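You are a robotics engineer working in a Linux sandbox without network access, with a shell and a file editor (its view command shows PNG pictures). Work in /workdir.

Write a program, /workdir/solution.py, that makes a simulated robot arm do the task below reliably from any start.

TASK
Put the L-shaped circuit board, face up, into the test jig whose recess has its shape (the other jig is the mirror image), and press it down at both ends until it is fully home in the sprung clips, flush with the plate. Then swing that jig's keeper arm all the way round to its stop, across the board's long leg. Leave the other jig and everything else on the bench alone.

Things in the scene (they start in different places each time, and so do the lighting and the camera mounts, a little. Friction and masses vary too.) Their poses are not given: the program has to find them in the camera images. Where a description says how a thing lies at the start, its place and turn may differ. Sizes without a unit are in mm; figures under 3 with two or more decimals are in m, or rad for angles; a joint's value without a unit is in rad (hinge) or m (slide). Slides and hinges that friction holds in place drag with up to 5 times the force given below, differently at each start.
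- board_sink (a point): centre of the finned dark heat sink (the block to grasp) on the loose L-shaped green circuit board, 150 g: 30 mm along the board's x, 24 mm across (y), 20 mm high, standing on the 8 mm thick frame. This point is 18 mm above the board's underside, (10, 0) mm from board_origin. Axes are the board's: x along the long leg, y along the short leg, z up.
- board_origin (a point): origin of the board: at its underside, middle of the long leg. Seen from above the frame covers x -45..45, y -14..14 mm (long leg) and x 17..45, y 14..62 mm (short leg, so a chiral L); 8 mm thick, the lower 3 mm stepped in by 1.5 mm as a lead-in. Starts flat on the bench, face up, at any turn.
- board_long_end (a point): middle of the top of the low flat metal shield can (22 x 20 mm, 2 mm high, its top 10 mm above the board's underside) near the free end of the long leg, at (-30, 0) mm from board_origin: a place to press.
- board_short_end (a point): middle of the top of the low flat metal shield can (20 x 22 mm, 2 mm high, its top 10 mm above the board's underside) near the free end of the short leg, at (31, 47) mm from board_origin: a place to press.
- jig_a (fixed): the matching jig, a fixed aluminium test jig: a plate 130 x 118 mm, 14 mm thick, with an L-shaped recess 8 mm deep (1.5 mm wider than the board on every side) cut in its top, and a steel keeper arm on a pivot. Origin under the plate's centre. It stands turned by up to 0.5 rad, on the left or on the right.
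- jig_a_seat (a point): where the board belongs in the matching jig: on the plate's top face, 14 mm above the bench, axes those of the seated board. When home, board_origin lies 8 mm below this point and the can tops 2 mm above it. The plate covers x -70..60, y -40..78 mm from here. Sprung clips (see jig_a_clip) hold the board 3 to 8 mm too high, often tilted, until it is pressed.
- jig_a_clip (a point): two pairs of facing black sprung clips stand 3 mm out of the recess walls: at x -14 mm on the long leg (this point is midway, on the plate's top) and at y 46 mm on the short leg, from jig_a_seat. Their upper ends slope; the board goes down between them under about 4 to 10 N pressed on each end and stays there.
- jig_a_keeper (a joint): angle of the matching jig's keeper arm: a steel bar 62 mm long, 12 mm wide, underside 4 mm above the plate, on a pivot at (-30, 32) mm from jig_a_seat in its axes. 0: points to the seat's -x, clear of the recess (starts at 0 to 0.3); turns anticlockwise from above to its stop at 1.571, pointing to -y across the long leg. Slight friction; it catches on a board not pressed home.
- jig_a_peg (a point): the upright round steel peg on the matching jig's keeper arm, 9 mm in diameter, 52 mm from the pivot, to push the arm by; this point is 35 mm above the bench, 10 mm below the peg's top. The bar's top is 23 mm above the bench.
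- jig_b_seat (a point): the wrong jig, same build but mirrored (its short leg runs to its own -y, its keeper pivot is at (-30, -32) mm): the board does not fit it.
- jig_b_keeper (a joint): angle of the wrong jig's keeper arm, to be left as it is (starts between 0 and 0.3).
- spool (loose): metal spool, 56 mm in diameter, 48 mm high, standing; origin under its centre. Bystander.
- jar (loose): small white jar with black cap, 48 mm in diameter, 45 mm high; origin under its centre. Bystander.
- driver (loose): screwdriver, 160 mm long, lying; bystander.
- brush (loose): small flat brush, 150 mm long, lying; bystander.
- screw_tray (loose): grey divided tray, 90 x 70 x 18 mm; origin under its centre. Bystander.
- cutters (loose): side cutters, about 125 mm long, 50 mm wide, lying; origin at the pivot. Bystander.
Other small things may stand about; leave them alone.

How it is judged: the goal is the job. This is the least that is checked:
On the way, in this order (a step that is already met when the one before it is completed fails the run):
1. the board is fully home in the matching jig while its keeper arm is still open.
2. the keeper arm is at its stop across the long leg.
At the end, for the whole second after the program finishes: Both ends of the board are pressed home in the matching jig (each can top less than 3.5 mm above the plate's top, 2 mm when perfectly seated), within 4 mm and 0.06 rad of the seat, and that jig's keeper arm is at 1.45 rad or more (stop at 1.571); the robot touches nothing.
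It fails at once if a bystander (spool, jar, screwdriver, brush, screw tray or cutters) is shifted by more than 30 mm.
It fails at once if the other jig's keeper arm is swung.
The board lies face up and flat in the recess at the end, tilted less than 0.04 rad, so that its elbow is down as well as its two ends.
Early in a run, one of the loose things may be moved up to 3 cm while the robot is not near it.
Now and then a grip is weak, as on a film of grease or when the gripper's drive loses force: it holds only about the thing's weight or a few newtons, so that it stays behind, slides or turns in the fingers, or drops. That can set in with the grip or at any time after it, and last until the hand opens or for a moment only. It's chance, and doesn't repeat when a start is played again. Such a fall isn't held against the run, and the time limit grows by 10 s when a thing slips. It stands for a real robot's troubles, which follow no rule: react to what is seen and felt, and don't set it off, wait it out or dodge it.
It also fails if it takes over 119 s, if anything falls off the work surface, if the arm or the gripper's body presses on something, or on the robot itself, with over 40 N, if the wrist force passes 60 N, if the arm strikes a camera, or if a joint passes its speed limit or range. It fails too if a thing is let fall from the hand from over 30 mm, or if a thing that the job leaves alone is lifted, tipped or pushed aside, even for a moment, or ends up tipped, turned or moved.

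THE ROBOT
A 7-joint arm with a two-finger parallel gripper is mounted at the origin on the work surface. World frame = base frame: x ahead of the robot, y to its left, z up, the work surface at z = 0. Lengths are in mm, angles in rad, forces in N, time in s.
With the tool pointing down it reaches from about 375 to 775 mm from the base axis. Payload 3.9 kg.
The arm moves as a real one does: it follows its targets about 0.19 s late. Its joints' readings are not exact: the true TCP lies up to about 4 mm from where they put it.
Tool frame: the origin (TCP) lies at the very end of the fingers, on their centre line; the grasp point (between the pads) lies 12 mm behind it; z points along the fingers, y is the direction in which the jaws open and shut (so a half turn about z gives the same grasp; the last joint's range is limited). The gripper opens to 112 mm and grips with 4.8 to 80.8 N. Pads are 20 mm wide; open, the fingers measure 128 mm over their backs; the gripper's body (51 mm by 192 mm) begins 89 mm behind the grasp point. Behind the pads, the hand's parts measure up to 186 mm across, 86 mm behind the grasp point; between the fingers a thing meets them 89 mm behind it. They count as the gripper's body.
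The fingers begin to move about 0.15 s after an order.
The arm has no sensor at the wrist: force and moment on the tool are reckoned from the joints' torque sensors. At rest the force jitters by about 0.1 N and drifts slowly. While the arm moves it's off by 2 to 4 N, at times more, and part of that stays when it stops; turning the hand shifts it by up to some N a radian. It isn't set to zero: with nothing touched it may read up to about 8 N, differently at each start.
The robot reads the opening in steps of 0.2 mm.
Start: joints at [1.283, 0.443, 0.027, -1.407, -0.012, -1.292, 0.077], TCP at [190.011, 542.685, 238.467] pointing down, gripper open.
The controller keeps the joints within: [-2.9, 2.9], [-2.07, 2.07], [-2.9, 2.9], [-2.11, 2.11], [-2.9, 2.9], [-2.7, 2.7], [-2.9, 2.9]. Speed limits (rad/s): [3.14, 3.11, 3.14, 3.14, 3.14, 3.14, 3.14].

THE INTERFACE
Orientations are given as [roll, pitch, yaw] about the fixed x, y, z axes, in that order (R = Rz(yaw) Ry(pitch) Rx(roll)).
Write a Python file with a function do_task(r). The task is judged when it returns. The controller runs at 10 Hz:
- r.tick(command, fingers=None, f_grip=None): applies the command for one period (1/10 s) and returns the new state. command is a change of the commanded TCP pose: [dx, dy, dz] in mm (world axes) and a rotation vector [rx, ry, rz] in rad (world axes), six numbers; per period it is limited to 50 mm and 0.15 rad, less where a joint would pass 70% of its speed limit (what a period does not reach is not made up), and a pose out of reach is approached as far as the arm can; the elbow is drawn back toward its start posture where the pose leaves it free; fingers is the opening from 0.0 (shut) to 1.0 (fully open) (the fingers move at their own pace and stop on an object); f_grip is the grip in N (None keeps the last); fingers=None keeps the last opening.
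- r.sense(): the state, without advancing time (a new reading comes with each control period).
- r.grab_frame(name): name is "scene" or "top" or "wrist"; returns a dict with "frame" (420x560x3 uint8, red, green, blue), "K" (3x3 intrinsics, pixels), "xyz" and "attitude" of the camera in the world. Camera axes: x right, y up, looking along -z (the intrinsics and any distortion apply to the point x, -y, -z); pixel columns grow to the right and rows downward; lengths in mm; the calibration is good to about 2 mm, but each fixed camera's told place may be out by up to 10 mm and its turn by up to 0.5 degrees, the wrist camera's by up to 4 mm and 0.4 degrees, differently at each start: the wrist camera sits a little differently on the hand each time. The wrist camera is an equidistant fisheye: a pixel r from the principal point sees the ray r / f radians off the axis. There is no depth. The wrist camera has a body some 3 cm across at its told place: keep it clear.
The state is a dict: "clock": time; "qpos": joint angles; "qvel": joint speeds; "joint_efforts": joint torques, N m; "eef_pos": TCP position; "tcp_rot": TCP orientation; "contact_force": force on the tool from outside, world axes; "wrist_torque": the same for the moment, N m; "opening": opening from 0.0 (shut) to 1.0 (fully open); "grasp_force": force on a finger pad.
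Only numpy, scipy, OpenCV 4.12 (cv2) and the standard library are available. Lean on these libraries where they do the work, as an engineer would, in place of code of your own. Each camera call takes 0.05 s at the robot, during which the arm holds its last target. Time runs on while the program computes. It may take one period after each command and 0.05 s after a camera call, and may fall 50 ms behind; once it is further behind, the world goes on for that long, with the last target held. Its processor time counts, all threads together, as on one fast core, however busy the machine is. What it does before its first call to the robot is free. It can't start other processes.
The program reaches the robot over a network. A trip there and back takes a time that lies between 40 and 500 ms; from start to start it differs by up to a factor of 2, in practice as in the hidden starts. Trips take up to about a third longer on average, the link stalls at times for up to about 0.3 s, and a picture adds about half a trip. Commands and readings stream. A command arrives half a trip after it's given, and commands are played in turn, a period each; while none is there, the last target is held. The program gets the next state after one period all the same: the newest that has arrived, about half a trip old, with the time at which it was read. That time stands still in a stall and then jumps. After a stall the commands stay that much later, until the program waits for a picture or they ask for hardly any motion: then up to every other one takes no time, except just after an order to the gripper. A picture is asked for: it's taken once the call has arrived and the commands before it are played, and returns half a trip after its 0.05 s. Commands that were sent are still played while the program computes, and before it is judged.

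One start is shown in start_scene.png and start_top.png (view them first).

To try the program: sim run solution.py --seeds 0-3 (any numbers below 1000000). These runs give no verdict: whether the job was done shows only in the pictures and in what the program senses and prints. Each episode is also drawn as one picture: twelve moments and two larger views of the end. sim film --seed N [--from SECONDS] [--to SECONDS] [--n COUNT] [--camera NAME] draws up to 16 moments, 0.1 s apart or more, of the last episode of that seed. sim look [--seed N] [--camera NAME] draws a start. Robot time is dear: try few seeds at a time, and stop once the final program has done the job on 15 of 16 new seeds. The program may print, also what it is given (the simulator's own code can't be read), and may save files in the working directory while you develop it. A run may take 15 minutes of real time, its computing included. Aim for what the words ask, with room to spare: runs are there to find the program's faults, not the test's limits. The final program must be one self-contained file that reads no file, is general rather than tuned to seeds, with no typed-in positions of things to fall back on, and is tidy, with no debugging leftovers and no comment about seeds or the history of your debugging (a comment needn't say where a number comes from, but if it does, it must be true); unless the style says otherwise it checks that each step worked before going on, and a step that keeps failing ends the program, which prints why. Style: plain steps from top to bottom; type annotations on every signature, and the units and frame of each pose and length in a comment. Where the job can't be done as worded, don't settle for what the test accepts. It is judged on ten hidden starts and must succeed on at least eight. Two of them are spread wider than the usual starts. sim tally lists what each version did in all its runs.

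View /workdir/start_scene.png

View /workdir/start_top.png

```bash
cd /workdir; ls -la; sim --help; sim run --help; sim look --help; sim film --help; python3 -V; nproc
```

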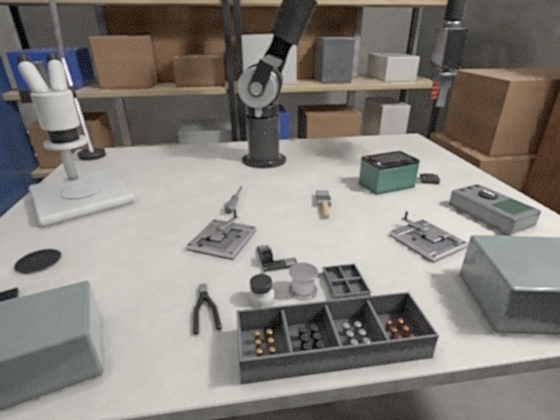

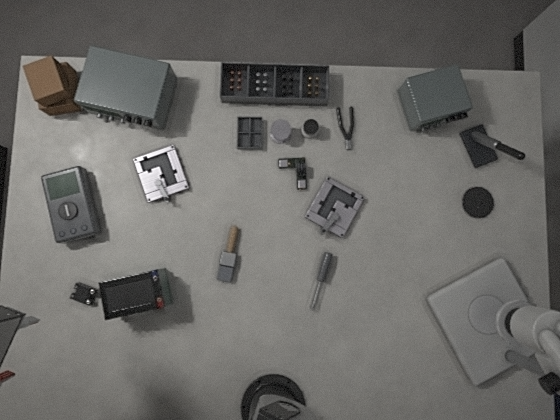

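```text
total 684
drwxr-xr-x  3 agent agent   4096 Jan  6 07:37 .
drwxr-xr-x 23 root  root    4096 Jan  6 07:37 ..
drwxr-xr-x  2 agent agent   4096 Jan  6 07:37 pics
-rw-r--r--  1 agent agent 346829 Jan  1  1970 start_scene.png
-rw-r--r--  1 agent agent 339408 Jan  1  1970 start_top.png
usage: sim [-h] {run,look,film,tally} ...

positional arguments:
  {run,look,film,tally}

options:
  -h, --help            show this help message and exit
usage: sim run [-h] [--seeds SEEDS] [--film] program

positional arguments:
  program

options:
  -h, --help     show this help message and exit
  --seeds SEEDS
  --film
usage: sim look [-h] [--seed SEED] [--camera CAMERA]

options:
  -h, --help       show this help message and exit
  --seed SEED
  --camera CAMERA
usage: sim film [-h] [--seed SEED] [--from START] [--to STOP] [--n N]
                [--camera CAMERA]

options:
  -h, --help       show this help message and exit
  --seed SEED
  --from START
  --to STOP
  --n N
  --camera CAMERA
Python 3.13.15
4
```

```bash
cd /workdir; for s in 0 1 2 3 4 5; do sim look --seed $s --camera top; done; sim look --seed 0 --camera wrist; ls pics; sim tally
```

```text
picture: /workdir/pics/look_1.png
picture: /workdir/pics/look_2.png
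picture: /workdir/pics/look_3.png
picture: /workdir/pics/look_4.png
picture: /workdir/pics/look_5.png
picture: /workdir/pics/look_6.png
picture: /workdir/pics/look_7.png
look_1.png
look_2.png
look_3.png
look_4.png
look_5.png
look_6.png
look_7.png
no runs yet
```

```bash
cd /workdir; python3 -c "
import cv2,numpy as np
im=[cv2.imread(f'pics/look_{i}.png') for i in range(1,8)]
print([i.shape for i in im])
cv2.imwrite('m.png',np.vstack([np.hstack(im[0:3]),np.hstack(im[3:6])]))"
```

View /workdir/m.png

View /workdir/pics/look_7.png

```text
[(420, 560, 3), (420, 560, 3), (420, 560, 3), (420, 560, 3), (420, 560, 3), (420, 560, 3), (420, 560, 3)]
```

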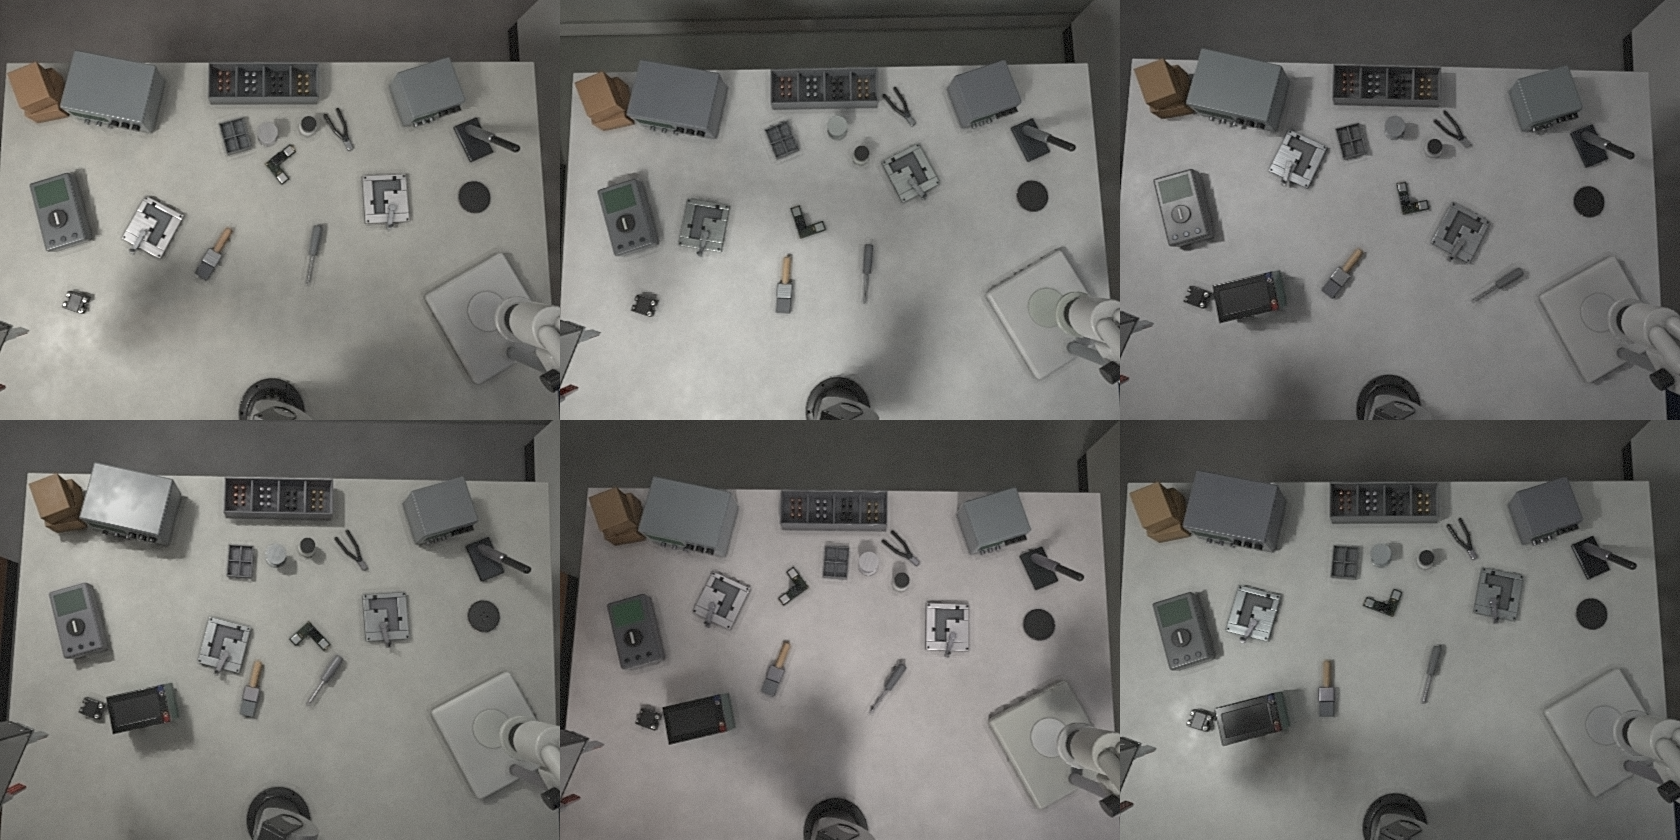

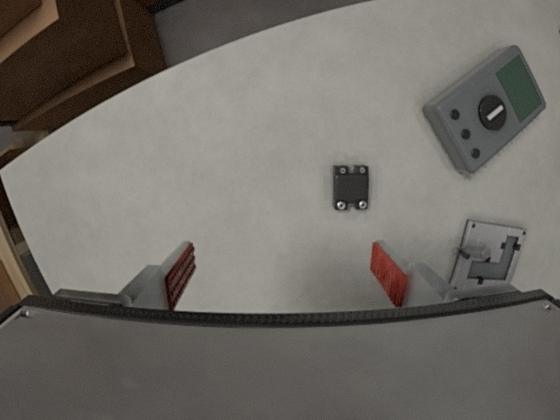

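```bash
cd /workdir; mkdir -p d; cat > p0.py <<'E'
import numpy as np, pickle, time
def do_task(r):
    s=r.sense(); print(s)
    out={'s':s}
    for n in ['top','scene','wrist']:
        f=r.grab_frame(n); out[n]=f
        print(n,{k:v for k,v in f.items() if k!='frame'}, r.sense()['clock'])
    pickle.dump(out,open('d/p0_%d.pkl'%int(time.time()*1000),'wb'))
E
sim run p0.py --seeds 0; ls d
```

```text
seed 0: ran (2.36 s)
  peaks (forces smoothed over 0.04 s; joint_speed as a share of its limit): {'wrist_N': 0.02, 'joint_speed': 0.0}
  printed:
    {'clock': 0.0, 'qpos': array([ 1.28288097,  0.44351329,  0.02752062, -1.40801915, -0.01210073,
           -1.29164685,  0.07703585]), 'qvel': array([-0.00323554, -0.00131396, -0.00291503,  0.00029401,  0.00157139,
            0.00445505,  0.00032633]), 'joint_efforts': array([  0.80482356, -42.44250206,  -0.94602565,  13.098824  ,
            -0.31141469,  -0.5675065 ,  -0.09163307]), 'eef_pos': array([189.83034192, 542.36262136, 237.83811077]), 'tcp_rot': array([-3.14152169e+00,  1.42946661e-03,  1.23405533e+00]), 'contact_force': array([ 1.84273916,  1.50369579, -2.38868166]), 'wrist_torque': array([ 0.18778331, -0.40932896, -0.1135355 ]), 'grasp_force': 0.0, 'opening': 1.0000089206066012}
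    top {'K': array([[436.59803792,   0.        , 277.90918534],
           [  0.        , 436.59803792, 206.3116836 ],
           [  0.        ,   0.        ,   1.        ]]), 'xyz': array([ 410.92144797,  -14.32037056, 1188.78118526]), 'attitude': array([ 0.11015091, -0.00165852, -1.58097849])} 0.25
    scene {'K': array([[351.68413659,   0.        , 282.85211226],
           [  0.        , 351.68413659, 208.61849807],
           [  0.        ,   0.        ,   1.        ]]), 'xyz': array([1257.26514301, -109.68891877,  487.98846728]), 'attitude': array([ 1.03947973, -0.00819314,  1.43222506])} 0.6083
    wrist {'K': array([[325.1922621 ,   0.        , 275.3992489 ],
           [  0.        , 325.1922621 , 210.69545344],
           [  0.        ,   0.        ,   1.        ]]), 'xyz': array([210.74932939, 613.27865763, 427.1177093 ]), 'attitude': array([-2.41914829e-01, -1.09487667e-04, -3.36504026e-01])} 0.9583
1 run
p0_1799221081057.pkl
```

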